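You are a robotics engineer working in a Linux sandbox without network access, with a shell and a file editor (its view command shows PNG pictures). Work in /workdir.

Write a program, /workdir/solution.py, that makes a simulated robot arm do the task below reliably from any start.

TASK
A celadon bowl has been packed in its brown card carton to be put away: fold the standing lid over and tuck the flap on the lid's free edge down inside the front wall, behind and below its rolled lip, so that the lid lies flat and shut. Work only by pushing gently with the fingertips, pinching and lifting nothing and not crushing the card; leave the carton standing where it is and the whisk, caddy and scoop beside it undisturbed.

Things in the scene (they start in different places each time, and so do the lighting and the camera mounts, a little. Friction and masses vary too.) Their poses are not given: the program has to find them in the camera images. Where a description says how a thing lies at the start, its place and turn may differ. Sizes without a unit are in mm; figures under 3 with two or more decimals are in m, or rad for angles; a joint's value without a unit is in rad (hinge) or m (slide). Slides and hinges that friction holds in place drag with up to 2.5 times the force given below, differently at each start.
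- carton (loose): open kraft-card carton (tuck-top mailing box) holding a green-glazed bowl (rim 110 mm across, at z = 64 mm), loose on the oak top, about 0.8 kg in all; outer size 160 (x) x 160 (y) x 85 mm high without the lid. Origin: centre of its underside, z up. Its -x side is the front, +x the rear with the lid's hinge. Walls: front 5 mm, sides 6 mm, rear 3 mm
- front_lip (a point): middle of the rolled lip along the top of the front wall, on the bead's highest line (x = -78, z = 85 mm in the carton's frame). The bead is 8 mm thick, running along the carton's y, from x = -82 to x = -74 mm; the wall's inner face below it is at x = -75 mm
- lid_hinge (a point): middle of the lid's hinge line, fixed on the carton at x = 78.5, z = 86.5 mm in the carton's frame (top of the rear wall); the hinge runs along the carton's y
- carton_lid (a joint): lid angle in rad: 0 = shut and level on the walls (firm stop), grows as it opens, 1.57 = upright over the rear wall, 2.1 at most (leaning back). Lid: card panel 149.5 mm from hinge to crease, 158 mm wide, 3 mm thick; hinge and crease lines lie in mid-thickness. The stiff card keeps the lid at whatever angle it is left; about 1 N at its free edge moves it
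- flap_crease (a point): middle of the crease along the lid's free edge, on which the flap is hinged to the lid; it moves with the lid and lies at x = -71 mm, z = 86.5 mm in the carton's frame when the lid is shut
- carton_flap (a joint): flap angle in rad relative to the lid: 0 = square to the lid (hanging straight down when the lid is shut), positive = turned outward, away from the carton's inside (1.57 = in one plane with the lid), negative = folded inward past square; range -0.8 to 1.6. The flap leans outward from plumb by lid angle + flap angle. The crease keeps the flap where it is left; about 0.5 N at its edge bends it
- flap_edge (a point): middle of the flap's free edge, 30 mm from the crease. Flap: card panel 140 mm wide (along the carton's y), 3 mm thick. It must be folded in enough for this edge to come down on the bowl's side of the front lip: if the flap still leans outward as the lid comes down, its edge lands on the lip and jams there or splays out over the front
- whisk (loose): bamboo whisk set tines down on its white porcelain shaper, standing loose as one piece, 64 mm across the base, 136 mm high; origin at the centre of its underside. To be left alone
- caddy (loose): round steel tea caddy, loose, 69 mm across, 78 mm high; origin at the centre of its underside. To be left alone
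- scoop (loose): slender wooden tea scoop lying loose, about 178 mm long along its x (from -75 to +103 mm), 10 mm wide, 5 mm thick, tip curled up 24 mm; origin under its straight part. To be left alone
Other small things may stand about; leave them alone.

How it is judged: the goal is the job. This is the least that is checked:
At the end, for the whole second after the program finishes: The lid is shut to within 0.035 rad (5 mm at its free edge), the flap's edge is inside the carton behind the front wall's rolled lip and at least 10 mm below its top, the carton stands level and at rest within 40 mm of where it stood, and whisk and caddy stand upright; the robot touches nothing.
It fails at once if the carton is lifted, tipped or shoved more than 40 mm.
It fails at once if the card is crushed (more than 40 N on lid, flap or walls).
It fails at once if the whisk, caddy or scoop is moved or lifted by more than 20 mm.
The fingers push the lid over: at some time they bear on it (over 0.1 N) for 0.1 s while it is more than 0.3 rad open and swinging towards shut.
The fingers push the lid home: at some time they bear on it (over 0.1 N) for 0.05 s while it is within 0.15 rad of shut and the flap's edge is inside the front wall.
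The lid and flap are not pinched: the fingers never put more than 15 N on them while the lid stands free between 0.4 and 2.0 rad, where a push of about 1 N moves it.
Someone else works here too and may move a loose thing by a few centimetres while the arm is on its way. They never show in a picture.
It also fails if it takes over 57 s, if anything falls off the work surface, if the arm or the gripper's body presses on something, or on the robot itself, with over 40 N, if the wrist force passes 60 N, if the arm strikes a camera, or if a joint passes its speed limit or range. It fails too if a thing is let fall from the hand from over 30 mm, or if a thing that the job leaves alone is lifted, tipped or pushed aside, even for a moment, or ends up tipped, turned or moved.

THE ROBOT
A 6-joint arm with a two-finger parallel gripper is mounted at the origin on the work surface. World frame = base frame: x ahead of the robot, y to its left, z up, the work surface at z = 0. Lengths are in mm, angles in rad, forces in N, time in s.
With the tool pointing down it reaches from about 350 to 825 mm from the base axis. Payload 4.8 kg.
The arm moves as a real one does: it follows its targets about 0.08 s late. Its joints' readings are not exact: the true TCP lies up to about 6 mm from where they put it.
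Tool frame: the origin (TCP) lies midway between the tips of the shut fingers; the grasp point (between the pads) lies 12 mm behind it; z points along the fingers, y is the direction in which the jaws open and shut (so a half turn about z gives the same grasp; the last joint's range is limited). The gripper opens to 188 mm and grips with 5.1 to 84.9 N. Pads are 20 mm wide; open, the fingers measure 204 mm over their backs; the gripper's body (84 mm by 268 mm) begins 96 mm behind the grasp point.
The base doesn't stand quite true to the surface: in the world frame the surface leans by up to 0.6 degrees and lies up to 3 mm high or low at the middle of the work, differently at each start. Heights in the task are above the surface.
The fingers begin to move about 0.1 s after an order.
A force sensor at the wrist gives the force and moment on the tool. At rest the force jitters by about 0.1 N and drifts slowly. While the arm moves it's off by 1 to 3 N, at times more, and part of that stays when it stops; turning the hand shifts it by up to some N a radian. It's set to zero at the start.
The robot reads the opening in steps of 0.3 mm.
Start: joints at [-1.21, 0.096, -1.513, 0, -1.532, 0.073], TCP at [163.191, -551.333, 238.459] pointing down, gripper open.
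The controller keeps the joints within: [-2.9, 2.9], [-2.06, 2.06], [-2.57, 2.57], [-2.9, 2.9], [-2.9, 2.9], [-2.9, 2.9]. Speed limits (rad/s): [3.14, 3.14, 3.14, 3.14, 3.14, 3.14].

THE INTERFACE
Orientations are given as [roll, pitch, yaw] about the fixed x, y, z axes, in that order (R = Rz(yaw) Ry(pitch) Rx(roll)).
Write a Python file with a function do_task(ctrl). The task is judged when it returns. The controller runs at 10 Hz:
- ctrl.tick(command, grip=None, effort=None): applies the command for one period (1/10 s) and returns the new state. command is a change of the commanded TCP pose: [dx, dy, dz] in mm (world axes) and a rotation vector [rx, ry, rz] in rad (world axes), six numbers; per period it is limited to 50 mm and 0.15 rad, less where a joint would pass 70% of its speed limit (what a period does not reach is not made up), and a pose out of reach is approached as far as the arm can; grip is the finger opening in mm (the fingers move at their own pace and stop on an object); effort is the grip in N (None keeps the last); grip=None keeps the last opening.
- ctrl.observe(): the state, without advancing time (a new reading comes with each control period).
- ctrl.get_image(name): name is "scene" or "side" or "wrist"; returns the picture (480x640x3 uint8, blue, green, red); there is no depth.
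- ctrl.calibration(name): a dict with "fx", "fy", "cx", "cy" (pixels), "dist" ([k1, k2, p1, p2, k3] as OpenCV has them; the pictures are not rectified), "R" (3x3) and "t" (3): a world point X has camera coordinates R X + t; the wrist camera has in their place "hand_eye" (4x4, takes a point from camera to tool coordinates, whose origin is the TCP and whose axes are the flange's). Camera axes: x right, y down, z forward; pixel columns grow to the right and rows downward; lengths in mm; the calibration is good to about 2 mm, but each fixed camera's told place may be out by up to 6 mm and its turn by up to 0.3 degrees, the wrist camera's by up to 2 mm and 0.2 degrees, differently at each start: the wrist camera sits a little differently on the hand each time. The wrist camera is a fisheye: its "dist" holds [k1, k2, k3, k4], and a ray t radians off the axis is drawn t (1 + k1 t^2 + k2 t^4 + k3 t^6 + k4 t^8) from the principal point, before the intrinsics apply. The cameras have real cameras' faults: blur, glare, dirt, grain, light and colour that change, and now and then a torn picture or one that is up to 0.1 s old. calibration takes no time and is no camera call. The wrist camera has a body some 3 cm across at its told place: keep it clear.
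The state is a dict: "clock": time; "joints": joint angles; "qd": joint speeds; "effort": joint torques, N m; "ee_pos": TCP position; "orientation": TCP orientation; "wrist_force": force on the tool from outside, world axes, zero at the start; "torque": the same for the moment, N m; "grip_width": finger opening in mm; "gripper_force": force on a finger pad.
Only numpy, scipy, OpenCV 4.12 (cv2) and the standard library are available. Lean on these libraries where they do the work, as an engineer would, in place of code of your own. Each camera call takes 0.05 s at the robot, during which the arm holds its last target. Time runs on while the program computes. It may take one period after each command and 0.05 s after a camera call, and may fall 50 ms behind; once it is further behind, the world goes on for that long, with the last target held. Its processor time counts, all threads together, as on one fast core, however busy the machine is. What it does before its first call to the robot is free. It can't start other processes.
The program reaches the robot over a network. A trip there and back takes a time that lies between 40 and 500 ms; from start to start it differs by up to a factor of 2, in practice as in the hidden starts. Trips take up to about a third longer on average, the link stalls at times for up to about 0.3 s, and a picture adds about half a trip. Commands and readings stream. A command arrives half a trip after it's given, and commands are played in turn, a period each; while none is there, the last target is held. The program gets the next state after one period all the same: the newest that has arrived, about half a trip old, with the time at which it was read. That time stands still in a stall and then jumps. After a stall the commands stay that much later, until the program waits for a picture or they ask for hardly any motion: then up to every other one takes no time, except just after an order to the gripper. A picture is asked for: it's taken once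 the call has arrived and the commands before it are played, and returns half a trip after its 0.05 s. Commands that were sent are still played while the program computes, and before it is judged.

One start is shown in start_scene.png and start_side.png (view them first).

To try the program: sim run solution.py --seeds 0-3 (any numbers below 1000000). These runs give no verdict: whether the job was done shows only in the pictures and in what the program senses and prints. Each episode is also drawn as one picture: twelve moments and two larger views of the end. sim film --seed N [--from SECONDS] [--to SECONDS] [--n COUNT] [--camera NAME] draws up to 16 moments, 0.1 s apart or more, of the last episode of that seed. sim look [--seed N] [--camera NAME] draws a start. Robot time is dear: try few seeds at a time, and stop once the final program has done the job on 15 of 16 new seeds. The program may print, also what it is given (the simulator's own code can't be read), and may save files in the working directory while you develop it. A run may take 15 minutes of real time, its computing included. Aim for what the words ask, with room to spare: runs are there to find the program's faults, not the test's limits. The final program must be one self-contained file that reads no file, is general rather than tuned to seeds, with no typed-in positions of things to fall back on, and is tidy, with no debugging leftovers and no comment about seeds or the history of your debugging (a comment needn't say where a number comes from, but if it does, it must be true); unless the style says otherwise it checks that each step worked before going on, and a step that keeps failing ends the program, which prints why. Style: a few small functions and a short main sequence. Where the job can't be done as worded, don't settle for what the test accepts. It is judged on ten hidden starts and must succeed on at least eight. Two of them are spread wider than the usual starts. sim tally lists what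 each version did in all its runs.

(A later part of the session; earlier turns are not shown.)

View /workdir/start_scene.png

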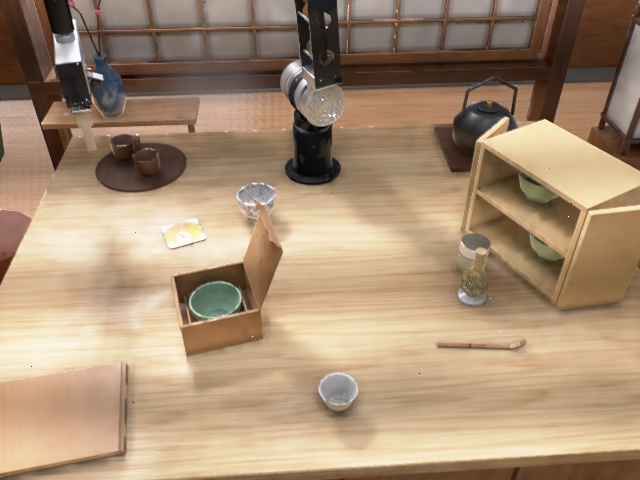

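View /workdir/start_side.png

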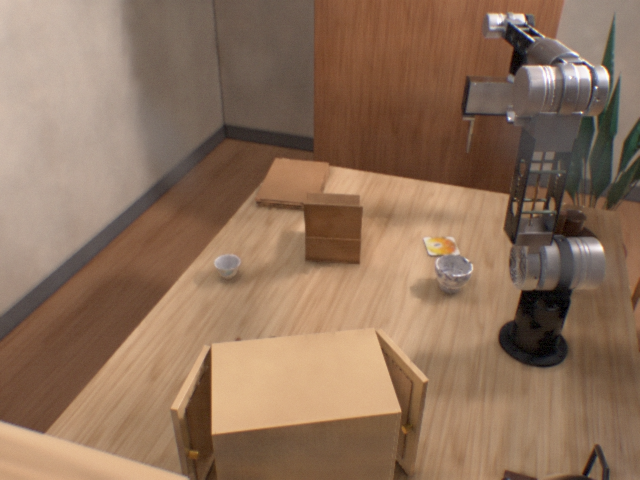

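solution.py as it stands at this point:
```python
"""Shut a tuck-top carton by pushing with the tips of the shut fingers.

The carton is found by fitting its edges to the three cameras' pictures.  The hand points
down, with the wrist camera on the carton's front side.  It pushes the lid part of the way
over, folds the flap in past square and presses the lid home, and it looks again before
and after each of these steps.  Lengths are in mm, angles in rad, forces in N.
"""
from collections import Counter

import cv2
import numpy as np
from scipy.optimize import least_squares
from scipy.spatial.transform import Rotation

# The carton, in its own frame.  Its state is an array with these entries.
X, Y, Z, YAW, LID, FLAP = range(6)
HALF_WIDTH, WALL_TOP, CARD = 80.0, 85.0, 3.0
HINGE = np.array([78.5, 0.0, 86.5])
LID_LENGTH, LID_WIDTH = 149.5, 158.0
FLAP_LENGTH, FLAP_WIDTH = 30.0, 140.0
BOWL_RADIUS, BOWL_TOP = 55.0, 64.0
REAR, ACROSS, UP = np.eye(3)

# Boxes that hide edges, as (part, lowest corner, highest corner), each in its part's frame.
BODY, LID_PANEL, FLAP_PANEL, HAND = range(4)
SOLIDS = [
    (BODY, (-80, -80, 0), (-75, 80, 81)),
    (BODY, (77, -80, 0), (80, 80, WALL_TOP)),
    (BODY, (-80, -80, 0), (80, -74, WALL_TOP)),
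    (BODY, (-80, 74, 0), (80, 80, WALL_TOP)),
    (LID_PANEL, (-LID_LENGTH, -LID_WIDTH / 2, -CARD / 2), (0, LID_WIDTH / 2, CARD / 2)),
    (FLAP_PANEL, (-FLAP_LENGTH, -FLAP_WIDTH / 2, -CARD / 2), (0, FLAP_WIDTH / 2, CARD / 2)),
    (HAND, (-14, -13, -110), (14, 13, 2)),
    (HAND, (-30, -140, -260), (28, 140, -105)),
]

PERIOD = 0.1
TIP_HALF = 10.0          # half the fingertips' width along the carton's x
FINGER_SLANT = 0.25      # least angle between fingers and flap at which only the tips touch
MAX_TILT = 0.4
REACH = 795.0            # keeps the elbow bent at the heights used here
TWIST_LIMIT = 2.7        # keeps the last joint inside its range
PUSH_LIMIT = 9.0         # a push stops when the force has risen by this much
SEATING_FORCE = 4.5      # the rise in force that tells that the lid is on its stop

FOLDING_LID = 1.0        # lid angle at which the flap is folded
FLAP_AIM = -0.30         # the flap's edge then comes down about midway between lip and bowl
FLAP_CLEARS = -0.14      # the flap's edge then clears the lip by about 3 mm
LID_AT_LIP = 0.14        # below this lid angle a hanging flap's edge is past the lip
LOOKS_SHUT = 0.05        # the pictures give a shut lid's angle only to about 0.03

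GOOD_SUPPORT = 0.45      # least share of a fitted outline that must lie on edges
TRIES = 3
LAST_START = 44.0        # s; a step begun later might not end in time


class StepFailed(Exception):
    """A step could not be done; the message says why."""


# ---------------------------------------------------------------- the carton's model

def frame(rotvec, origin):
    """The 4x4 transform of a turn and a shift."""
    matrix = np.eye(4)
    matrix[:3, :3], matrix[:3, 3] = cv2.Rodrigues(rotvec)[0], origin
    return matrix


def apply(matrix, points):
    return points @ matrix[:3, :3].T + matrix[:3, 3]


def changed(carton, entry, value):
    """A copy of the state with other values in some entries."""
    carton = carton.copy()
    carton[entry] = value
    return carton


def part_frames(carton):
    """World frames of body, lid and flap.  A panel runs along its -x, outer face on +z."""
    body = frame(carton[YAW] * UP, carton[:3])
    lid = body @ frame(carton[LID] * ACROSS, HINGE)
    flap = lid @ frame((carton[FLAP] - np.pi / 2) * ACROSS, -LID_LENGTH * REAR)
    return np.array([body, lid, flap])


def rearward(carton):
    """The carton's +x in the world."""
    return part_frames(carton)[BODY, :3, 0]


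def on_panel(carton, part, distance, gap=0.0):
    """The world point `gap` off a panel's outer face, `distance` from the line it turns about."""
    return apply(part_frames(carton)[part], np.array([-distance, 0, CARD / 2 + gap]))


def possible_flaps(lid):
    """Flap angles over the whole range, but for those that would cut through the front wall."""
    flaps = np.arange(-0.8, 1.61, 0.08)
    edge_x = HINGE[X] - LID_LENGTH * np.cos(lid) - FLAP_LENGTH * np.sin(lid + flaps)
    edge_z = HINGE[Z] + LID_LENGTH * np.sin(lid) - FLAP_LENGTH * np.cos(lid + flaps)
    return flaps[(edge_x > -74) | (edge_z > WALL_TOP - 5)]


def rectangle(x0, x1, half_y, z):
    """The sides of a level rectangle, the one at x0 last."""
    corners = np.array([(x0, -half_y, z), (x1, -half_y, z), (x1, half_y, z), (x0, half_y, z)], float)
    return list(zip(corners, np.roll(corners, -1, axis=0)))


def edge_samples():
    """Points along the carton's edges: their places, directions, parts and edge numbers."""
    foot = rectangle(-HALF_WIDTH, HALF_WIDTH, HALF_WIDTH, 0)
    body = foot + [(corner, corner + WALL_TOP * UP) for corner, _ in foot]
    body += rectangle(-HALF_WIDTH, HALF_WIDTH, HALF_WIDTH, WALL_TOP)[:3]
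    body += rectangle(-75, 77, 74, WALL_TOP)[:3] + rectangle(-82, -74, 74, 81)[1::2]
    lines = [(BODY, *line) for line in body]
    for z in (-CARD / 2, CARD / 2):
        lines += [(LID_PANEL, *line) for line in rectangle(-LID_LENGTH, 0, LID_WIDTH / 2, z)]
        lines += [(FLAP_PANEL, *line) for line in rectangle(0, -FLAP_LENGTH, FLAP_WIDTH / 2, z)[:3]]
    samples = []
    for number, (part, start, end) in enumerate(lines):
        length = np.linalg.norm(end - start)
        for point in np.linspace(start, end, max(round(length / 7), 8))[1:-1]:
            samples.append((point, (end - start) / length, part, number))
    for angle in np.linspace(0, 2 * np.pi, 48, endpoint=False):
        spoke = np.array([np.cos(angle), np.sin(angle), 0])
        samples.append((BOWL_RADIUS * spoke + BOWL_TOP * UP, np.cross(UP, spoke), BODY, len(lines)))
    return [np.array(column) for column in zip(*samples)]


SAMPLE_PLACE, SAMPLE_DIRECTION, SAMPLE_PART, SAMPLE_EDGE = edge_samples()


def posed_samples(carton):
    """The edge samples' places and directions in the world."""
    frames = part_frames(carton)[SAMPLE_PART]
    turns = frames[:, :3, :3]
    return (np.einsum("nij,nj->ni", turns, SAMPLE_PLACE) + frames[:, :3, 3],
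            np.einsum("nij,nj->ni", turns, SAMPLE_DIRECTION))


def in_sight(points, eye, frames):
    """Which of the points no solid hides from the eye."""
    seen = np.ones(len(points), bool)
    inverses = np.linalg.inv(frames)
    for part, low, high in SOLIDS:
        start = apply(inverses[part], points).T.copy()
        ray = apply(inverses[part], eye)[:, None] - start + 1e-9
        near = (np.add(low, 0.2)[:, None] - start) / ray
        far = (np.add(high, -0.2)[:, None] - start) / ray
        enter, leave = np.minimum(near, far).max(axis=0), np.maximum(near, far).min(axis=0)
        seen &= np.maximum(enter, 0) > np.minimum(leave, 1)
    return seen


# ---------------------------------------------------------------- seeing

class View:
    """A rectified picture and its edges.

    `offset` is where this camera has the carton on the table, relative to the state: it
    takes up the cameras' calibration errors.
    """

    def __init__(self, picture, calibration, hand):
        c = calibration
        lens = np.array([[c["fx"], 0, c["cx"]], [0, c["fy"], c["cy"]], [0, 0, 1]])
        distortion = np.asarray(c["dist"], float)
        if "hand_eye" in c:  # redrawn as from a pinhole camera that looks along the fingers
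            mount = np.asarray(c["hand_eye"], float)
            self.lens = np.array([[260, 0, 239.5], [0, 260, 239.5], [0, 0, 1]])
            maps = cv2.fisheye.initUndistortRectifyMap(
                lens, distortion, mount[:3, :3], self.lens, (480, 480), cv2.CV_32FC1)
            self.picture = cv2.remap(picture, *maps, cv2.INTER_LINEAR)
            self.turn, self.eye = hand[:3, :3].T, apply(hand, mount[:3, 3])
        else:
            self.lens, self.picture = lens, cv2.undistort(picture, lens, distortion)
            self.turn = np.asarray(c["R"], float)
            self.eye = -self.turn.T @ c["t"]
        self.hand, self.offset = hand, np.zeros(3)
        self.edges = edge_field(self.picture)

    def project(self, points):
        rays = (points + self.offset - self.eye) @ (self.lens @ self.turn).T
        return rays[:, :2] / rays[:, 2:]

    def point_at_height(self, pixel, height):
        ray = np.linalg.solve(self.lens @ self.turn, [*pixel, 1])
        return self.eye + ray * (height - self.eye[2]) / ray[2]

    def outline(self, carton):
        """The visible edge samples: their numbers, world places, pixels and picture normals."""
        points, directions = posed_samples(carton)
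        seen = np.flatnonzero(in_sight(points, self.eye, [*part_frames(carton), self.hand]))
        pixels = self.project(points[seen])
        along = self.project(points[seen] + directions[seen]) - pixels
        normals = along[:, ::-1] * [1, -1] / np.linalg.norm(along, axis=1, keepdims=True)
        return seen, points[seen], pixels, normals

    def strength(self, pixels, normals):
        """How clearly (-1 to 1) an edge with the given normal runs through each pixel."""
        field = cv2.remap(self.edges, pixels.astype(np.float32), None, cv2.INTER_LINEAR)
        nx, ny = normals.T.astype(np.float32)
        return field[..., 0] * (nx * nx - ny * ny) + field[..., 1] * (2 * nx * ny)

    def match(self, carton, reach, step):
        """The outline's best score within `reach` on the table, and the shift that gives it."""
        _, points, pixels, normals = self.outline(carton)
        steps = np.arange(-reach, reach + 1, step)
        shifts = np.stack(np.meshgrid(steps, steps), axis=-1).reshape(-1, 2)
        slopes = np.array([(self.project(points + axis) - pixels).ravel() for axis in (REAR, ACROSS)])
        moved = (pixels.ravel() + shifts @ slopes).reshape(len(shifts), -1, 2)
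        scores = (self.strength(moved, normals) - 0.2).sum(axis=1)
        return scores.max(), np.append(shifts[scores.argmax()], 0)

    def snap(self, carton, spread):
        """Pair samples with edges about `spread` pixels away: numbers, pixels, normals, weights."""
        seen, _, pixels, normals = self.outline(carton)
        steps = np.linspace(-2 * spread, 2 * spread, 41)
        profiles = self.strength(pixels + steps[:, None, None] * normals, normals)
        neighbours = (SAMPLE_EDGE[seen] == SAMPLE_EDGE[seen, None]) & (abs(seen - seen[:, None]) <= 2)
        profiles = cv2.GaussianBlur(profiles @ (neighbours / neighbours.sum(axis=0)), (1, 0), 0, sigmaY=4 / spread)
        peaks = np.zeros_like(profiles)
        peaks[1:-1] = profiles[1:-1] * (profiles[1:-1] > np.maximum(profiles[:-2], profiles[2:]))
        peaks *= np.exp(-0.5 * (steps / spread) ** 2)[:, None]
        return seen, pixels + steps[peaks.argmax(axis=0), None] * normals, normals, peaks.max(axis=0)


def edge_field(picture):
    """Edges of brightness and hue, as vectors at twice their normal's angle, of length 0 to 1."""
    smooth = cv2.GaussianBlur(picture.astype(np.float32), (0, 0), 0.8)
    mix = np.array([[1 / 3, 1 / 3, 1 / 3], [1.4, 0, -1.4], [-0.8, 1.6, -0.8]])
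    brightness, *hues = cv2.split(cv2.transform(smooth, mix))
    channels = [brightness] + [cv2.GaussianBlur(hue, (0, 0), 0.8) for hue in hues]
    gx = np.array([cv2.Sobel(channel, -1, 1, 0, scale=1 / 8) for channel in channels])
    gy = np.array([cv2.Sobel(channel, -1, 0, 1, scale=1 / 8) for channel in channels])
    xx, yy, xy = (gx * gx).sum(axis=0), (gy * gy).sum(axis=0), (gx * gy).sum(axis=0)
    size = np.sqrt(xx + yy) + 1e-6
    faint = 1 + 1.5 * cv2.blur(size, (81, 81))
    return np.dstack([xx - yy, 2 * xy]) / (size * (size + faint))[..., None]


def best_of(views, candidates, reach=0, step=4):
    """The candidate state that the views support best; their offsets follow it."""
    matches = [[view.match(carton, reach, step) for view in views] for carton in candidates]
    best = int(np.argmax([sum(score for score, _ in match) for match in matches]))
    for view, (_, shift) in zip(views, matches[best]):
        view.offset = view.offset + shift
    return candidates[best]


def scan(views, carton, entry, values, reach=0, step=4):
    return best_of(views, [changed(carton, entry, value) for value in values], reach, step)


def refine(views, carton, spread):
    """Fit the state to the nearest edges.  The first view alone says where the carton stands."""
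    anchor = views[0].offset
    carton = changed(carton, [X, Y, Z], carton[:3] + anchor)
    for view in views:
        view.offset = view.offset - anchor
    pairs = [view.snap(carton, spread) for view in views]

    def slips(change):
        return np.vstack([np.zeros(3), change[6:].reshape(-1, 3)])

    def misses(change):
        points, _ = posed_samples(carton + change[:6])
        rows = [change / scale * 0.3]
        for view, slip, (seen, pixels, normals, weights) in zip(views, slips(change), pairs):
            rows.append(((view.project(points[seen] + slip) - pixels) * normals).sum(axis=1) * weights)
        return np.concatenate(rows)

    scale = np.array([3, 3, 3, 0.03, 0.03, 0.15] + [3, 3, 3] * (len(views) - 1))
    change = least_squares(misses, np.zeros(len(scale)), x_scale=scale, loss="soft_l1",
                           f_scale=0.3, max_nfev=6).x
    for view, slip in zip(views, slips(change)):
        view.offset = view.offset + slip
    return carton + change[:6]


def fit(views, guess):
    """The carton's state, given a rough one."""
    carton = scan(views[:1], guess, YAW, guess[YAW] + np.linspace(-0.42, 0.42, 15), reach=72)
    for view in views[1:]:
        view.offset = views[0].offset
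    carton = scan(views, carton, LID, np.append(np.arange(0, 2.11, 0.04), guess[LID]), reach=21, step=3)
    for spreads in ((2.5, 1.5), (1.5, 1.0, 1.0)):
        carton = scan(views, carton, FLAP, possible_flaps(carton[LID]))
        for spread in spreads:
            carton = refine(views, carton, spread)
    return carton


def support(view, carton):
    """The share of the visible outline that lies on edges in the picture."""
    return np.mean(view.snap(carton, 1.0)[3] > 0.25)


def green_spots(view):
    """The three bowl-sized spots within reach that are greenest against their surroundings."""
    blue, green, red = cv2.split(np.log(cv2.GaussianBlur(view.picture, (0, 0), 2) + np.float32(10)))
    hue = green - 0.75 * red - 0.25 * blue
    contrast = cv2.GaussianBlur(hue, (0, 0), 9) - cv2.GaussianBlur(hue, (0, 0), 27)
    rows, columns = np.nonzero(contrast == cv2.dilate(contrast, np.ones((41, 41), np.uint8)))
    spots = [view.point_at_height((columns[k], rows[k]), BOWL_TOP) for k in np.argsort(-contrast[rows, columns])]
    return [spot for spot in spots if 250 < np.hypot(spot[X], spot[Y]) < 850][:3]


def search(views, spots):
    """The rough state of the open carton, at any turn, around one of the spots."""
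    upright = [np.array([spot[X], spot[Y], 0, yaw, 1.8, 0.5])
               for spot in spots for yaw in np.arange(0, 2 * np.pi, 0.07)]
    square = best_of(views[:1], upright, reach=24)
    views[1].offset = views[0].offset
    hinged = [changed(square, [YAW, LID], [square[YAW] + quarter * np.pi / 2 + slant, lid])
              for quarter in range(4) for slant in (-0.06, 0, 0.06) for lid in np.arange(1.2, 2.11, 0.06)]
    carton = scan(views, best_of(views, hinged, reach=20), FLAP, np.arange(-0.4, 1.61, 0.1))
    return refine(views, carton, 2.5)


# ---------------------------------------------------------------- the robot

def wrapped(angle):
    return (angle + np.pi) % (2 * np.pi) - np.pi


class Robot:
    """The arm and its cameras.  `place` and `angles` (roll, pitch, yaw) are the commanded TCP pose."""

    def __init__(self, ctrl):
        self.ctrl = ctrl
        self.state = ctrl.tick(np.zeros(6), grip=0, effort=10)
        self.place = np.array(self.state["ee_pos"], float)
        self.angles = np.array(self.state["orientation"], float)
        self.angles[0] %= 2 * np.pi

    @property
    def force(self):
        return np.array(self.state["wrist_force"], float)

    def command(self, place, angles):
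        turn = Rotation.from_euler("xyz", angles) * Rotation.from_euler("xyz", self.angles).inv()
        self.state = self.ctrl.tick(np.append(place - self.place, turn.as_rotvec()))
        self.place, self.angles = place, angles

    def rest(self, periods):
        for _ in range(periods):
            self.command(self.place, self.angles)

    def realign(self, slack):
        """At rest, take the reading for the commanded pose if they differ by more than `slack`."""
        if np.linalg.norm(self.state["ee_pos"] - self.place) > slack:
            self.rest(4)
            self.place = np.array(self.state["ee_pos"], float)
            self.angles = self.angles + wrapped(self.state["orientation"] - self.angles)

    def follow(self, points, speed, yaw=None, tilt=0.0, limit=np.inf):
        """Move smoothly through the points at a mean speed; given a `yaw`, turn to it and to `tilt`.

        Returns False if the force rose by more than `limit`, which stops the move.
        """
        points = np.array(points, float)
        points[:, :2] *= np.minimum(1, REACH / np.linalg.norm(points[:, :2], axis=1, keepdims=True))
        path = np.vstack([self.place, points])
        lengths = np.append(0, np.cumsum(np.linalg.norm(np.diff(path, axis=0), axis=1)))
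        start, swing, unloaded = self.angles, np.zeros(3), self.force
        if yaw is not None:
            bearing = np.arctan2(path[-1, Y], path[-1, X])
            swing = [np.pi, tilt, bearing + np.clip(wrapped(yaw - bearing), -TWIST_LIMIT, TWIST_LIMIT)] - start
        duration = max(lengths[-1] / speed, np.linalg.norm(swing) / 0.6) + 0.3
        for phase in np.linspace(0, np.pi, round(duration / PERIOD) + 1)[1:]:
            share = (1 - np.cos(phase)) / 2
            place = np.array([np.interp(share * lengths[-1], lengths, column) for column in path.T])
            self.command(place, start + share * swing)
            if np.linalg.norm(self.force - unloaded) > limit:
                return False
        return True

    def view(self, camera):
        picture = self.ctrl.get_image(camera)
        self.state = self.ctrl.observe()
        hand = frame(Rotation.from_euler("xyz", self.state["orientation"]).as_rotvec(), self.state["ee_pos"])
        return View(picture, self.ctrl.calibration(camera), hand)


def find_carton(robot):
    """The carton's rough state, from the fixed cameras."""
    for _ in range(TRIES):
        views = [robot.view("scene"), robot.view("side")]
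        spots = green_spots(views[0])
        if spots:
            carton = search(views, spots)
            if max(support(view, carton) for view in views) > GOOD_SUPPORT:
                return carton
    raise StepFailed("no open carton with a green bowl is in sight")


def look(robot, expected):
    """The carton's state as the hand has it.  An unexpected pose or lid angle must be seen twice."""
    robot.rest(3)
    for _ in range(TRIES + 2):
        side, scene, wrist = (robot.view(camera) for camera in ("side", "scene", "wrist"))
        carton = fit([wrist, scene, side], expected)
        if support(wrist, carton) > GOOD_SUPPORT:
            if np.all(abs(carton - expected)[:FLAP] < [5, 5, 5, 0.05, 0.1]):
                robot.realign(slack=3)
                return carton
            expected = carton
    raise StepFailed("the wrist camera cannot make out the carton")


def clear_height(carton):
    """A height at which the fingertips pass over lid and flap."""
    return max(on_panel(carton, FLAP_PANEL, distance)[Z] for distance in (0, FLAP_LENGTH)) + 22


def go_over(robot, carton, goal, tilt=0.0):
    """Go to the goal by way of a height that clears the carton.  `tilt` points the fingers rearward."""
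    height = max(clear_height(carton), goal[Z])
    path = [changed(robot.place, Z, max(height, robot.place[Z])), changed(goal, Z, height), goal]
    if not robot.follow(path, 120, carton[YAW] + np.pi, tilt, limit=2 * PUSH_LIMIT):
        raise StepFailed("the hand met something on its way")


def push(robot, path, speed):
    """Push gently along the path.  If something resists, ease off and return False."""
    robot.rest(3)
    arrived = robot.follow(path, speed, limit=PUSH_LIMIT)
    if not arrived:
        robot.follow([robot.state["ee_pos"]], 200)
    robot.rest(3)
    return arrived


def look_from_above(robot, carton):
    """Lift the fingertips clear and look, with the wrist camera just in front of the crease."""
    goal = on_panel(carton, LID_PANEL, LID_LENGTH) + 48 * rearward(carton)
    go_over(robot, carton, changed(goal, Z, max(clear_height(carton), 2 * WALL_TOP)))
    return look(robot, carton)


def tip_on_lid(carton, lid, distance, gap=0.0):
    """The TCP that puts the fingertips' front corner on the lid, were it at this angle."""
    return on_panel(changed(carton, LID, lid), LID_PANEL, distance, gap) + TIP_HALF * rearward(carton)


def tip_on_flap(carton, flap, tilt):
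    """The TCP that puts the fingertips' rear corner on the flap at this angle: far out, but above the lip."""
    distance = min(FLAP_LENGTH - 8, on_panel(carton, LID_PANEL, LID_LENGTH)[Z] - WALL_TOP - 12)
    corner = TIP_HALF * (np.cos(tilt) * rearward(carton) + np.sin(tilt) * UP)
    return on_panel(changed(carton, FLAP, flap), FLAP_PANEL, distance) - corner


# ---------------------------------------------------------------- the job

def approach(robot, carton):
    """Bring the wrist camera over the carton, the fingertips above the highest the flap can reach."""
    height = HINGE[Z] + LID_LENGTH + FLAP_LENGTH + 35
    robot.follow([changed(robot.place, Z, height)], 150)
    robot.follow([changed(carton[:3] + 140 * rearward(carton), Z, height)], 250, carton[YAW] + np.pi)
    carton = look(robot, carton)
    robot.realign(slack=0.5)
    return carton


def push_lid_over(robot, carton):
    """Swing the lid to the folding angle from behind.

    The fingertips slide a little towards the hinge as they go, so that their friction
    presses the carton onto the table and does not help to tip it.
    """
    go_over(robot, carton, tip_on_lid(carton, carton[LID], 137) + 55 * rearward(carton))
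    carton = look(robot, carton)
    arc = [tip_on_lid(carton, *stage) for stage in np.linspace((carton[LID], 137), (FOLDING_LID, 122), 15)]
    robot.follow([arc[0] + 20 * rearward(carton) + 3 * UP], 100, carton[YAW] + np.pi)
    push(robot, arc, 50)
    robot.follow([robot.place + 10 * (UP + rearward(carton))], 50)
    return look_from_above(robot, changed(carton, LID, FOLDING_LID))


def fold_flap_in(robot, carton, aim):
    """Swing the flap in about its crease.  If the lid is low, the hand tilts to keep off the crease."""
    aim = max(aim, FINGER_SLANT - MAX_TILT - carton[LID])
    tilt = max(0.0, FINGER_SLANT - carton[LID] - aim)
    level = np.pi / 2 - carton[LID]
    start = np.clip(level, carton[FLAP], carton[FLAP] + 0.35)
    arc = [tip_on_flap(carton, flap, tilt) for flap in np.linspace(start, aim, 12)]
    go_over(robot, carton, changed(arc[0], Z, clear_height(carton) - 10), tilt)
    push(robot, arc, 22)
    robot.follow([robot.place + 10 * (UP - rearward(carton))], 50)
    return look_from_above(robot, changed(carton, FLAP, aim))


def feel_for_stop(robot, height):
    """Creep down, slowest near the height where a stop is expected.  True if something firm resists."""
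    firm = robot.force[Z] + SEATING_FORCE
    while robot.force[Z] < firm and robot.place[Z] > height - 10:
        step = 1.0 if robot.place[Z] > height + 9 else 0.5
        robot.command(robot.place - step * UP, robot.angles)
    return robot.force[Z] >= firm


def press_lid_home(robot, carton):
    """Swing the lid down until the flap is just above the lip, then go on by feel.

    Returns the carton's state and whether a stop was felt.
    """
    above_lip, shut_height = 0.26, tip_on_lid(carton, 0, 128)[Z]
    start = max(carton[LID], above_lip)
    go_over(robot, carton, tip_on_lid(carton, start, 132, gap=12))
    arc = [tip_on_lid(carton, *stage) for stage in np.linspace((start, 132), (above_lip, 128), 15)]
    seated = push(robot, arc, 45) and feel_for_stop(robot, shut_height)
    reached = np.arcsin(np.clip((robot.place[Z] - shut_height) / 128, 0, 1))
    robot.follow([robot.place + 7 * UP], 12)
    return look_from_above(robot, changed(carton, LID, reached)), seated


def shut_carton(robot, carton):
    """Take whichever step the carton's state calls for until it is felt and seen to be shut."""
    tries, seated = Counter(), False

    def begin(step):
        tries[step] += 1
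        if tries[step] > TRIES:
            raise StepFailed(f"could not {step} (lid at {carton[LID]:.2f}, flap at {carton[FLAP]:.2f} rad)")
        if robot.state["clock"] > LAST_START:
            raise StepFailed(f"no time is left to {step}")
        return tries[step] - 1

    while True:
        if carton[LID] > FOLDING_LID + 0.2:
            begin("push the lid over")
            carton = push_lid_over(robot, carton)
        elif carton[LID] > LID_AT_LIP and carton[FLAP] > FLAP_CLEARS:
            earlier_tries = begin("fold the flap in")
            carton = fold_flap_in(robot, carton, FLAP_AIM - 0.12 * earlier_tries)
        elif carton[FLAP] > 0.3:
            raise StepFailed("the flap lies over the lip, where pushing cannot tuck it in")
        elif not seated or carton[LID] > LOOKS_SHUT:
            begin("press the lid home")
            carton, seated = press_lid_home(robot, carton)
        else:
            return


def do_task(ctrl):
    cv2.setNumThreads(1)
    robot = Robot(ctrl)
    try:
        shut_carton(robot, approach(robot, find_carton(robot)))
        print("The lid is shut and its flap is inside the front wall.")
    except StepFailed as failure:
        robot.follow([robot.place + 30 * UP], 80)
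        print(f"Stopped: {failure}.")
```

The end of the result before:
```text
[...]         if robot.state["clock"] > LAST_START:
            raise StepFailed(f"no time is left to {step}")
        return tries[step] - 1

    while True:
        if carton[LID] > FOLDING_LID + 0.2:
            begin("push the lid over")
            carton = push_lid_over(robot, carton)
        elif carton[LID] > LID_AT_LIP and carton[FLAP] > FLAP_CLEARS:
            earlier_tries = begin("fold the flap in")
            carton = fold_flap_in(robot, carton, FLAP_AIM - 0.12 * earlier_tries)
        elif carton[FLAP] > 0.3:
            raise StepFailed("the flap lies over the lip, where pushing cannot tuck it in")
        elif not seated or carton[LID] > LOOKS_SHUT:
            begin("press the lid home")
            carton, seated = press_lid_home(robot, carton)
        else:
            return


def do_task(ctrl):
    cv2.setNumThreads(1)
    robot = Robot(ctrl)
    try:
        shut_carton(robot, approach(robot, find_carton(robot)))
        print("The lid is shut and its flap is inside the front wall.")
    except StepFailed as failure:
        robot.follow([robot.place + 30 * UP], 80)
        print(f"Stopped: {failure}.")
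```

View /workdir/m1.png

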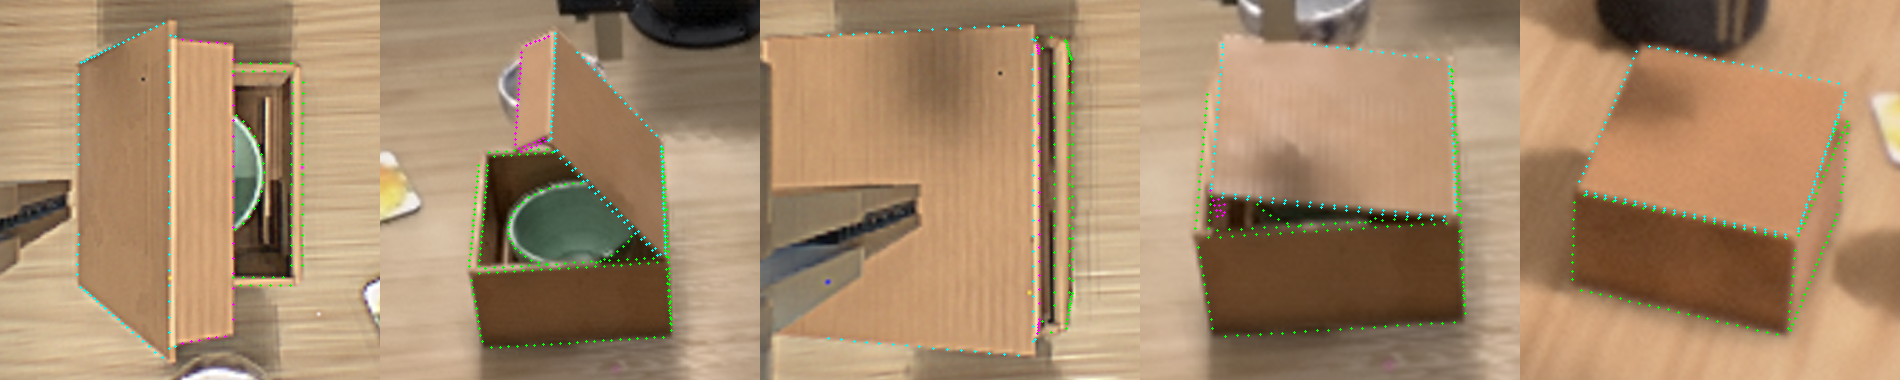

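```bash
cd /workdir; python3 - <<'E'
s=open('solution.py').read()
def rep(a,b):
    global s
    assert s.count(a)==1,a; s=s.replace(a,b)
rep("(28, 140, -105)","(22, 140, -105)")
rep("2 * WALL_TOP)))","VIEW_HEIGHT)))")
rep("MAX_TILT = 0.4\n","MAX_TILT = 0.4           # keeps the gripper's body high above the table\nVIEW_HEIGHT = 230.0      # TCP height from which the wrist camera sees all of a low lid\n")
rep("LAST_START = 44.0","LAST_START = 45.0")
rep("# least angle between fingers and flap at which only the tips touch","# angle kept between fingers and flap, so that only the tips touch")
rep('''def changed(carton, entry, value):
    """A copy of the state with other values in some entries."""
    carton = carton.copy()
    carton[entry] = value
    return carton
''','''def changed(array, entry, value):
    """A copy of a state or a point with other values in some entries."""
    array = array.copy()
    array[entry] = value
    return array
''')
rep('''        profiles = cv2.GaussianBlur(profiles @ (neighbours / neighbours.sum(axis=0)), (1, 0), 0, sigmaY=4 / spread)
''','''        profiles = profiles @ (neighbours / neighbours.sum(axis=0))
        profiles = cv2.GaussianBlur(profiles, (1, 0), 0, sigmaY=4 / spread)
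''')
rep("rows = [change / scale * 0.3]","rows = [change / scale * 0.3]  # holds still whatever the edges leave open")
rep("- 0.2).sum(axis=1)","- 0.2).sum(axis=1)  # a missing edge counts against it")
rep('''def shut_carton(''','''def described(carton):
    return f"carton at ({carton[X]:.0f}, {carton[Y]:.0f}) mm, lid at {carton[LID]:.2f} rad"


def shut_carton(''')
rep('''        if tries[step] > TRIES:
            raise StepFailed(f"could not {step} (lid at {carton[LID]:.2f}, flap at {carton[FLAP]:.2f} rad)")
''','''        print(f"Next: {step} ({described(carton)}, flap at {carton[FLAP]:.2f} rad).")
        if tries[step] > TRIES:
            raise StepFailed(f"could not {step} in {TRIES} tries")
''')
rep('''        else:
            return

''','''        else:
            return carton

''')
rep('''        shut_carton(robot, approach(robot, find_carton(robot)))
        print("The lid is shut and its flap is inside the front wall.")
''','''        carton = find_carton(robot)
        carton = approach(robot, carton)
        carton = shut_carton(robot, carton)
        print(f"Shut, with the flap inside ({described(carton)}).")
''')
open('solution.py','w').write(s)
E
md5sum solution.py; sim run solution.py --seeds 1000-1005 | tee data/final1.txt
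cat > ends.py <<'E'
import re,sys,cv2,numpy as np
ims=[]
for seed,f in re.findall(r'seed (\d+) drawn, picture: (\S+)',open(sys.argv[1]).read()):
    im=cv2.imread(f); R=lambda a,w:cv2.resize(a,(w,310),interpolation=cv2.INTER_CUBIC)
    r=np.hstack([R(im[50:210,20:280],500),R(im[500:660,920:1180],500),R(im[850:960,245:375],366),R(im[820:1030,720:1060],500)])
    cv2.putText(r,seed,(5,25),0,.8,(0,255,255),2); ims.append(r)
cv2.imwrite('m1.png',np.vstack(ims))
E
python3 ends.py data/final1.txt
```

View /workdir/m1.png

```text
4a3b9424279b2c46dd5840e9ca4312c6  solution.py
seed 1000: ran (38.01 s, 3.9 s of it while the program computed)
  peaks (forces smoothed over 0.04 s; joint_speed as a share of its limit): {'wrist_N': 9.9, 'joint_speed': 0.36}
  printed:
    Next: push the lid over (carton at (495, 47) mm, lid at 1.82 rad, flap at 0.22 rad).
    Next: fold the flap in (carton at (494, 49) mm, lid at 1.01 rad, flap at 0.23 rad).
    Next: press the lid home (carton at (495, 49) mm, lid at 1.00 rad, flap at -0.25 rad).
    Shut, with the flap inside (carton at (494, 48) mm, lid at 0.03 rad).
seed 1001: ran (35.23 s, 3.67 s of it while the program computed)
  peaks (forces smoothed over 0.04 s; joint_speed as a share of its limit): {'wrist_N': 7.22, 'joint_speed': 0.26}
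  printed:
    Next: push the lid over (carton at (517, -167) mm, lid at 1.63 rad, flap at 0.29 rad).
    Next: fold the flap in (carton at (517, -167) mm, lid at 1.01 rad, flap at 0.32 rad).
    Next: press the lid home (carton at (517, -167) mm, lid at 0.98 rad, flap at -0.45 rad).
    Shut, with the flap inside (carton at (515, -166) mm, lid at -0.00 rad).
seed 1002: ran (34.42 s, 3.08 s of it while the program computed)
  peaks (forces smoothed over 0.04 s; joint_speed as a share of its limit): {'wrist_N': 8.39, 'joint_speed': 0.31}
  printed:
    Next: push the lid over (carton at (467, -178) mm, lid at 1.74 rad, flap at 0.41 rad).
    Next: fold the flap in (carton at (468, -177) mm, lid at 1.01 rad, flap at 0.53 rad).
    Next: press the lid home (carton at (468, -177) mm, lid at 0.96 rad, flap at -0.44 rad).
    Shut, with the flap inside (carton at (466, -176) mm, lid at 0.03 rad).
seed 1003: ran (37.9 s, 4.05 s of it while the program computed)
  peaks (forces smoothed over 0.04 s; joint_speed as a share of its limit): {'wrist_N': 9.53, 'joint_speed': 0.29}
  printed:
    Next: push the lid over (carton at (485, -101) mm, lid at 1.88 rad, flap at 0.45 rad).
    Next: fold the flap in (carton at (485, -100) mm, lid at 0.99 rad, flap at 0.54 rad).
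    Next: press the lid home (carton at (485, -100) mm, lid at 0.95 rad, flap at -0.45 rad).
    Shut, with the flap inside (carton at (483, -99) mm, lid at -0.00 rad).
seed 1004: ran (37.01 s, 3.7 s of it while the program computed)
  peaks (forces smoothed over 0.04 s; joint_speed as a share of its limit): {'wrist_N': 9.19, 'joint_speed': 0.34}
  printed:
    Next: push the lid over (carton at (438, -51) mm, lid at 1.83 rad, flap at 0.48 rad).
    Next: fold the flap in (carton at (439, -50) mm, lid at 1.01 rad, flap at 0.60 rad).
    Next: press the lid home (carton at (439, -50) mm, lid at 1.00 rad, flap at -0.31 rad).
    Shut, with the flap inside (carton at (438, -51) mm, lid at 0.01 rad).
seed 1005: ran (43.02 s, 3.59 s of it while the program computed)
  peaks (forces smoothed over 0.04 s; joint_speed as a share of its limit): {'wrist_N': 7.07, 'joint_speed': 0.32}
  printed:
    Next: push the lid over (carton at (497, 81) mm, lid at 1.90 rad, flap at 0.53 rad).
    Next: fold the flap in (carton at (497, 83) mm, lid at 0.99 rad, flap at 0.61 rad).
    Next: fold the flap in (carton at (497, 83) mm, lid at 0.99 rad, flap at -0.02 rad).
    Next: press the lid home (carton at (497, 83) mm, lid at 0.99 rad, flap at -0.37 rad).
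    Shut, with the flap inside (carton at (495, 84) mm, lid at 0.01 rad).
seed 1000 drawn, picture: /workdir/pics/film_22_1000.png
seed 1001 drawn, picture: /workdir/pics/film_22_1001.png
seed 1002 drawn, picture: /workdir/pics/film_22_1002.png
seed 1003 drawn, picture: /workdir/pics/film_22_1003.png
seed 1004 drawn, picture: /workdir/pics/film_22_1004.png
seed 1005 drawn, picture: /workdir/pics/film_22_1005.png
6 run
```

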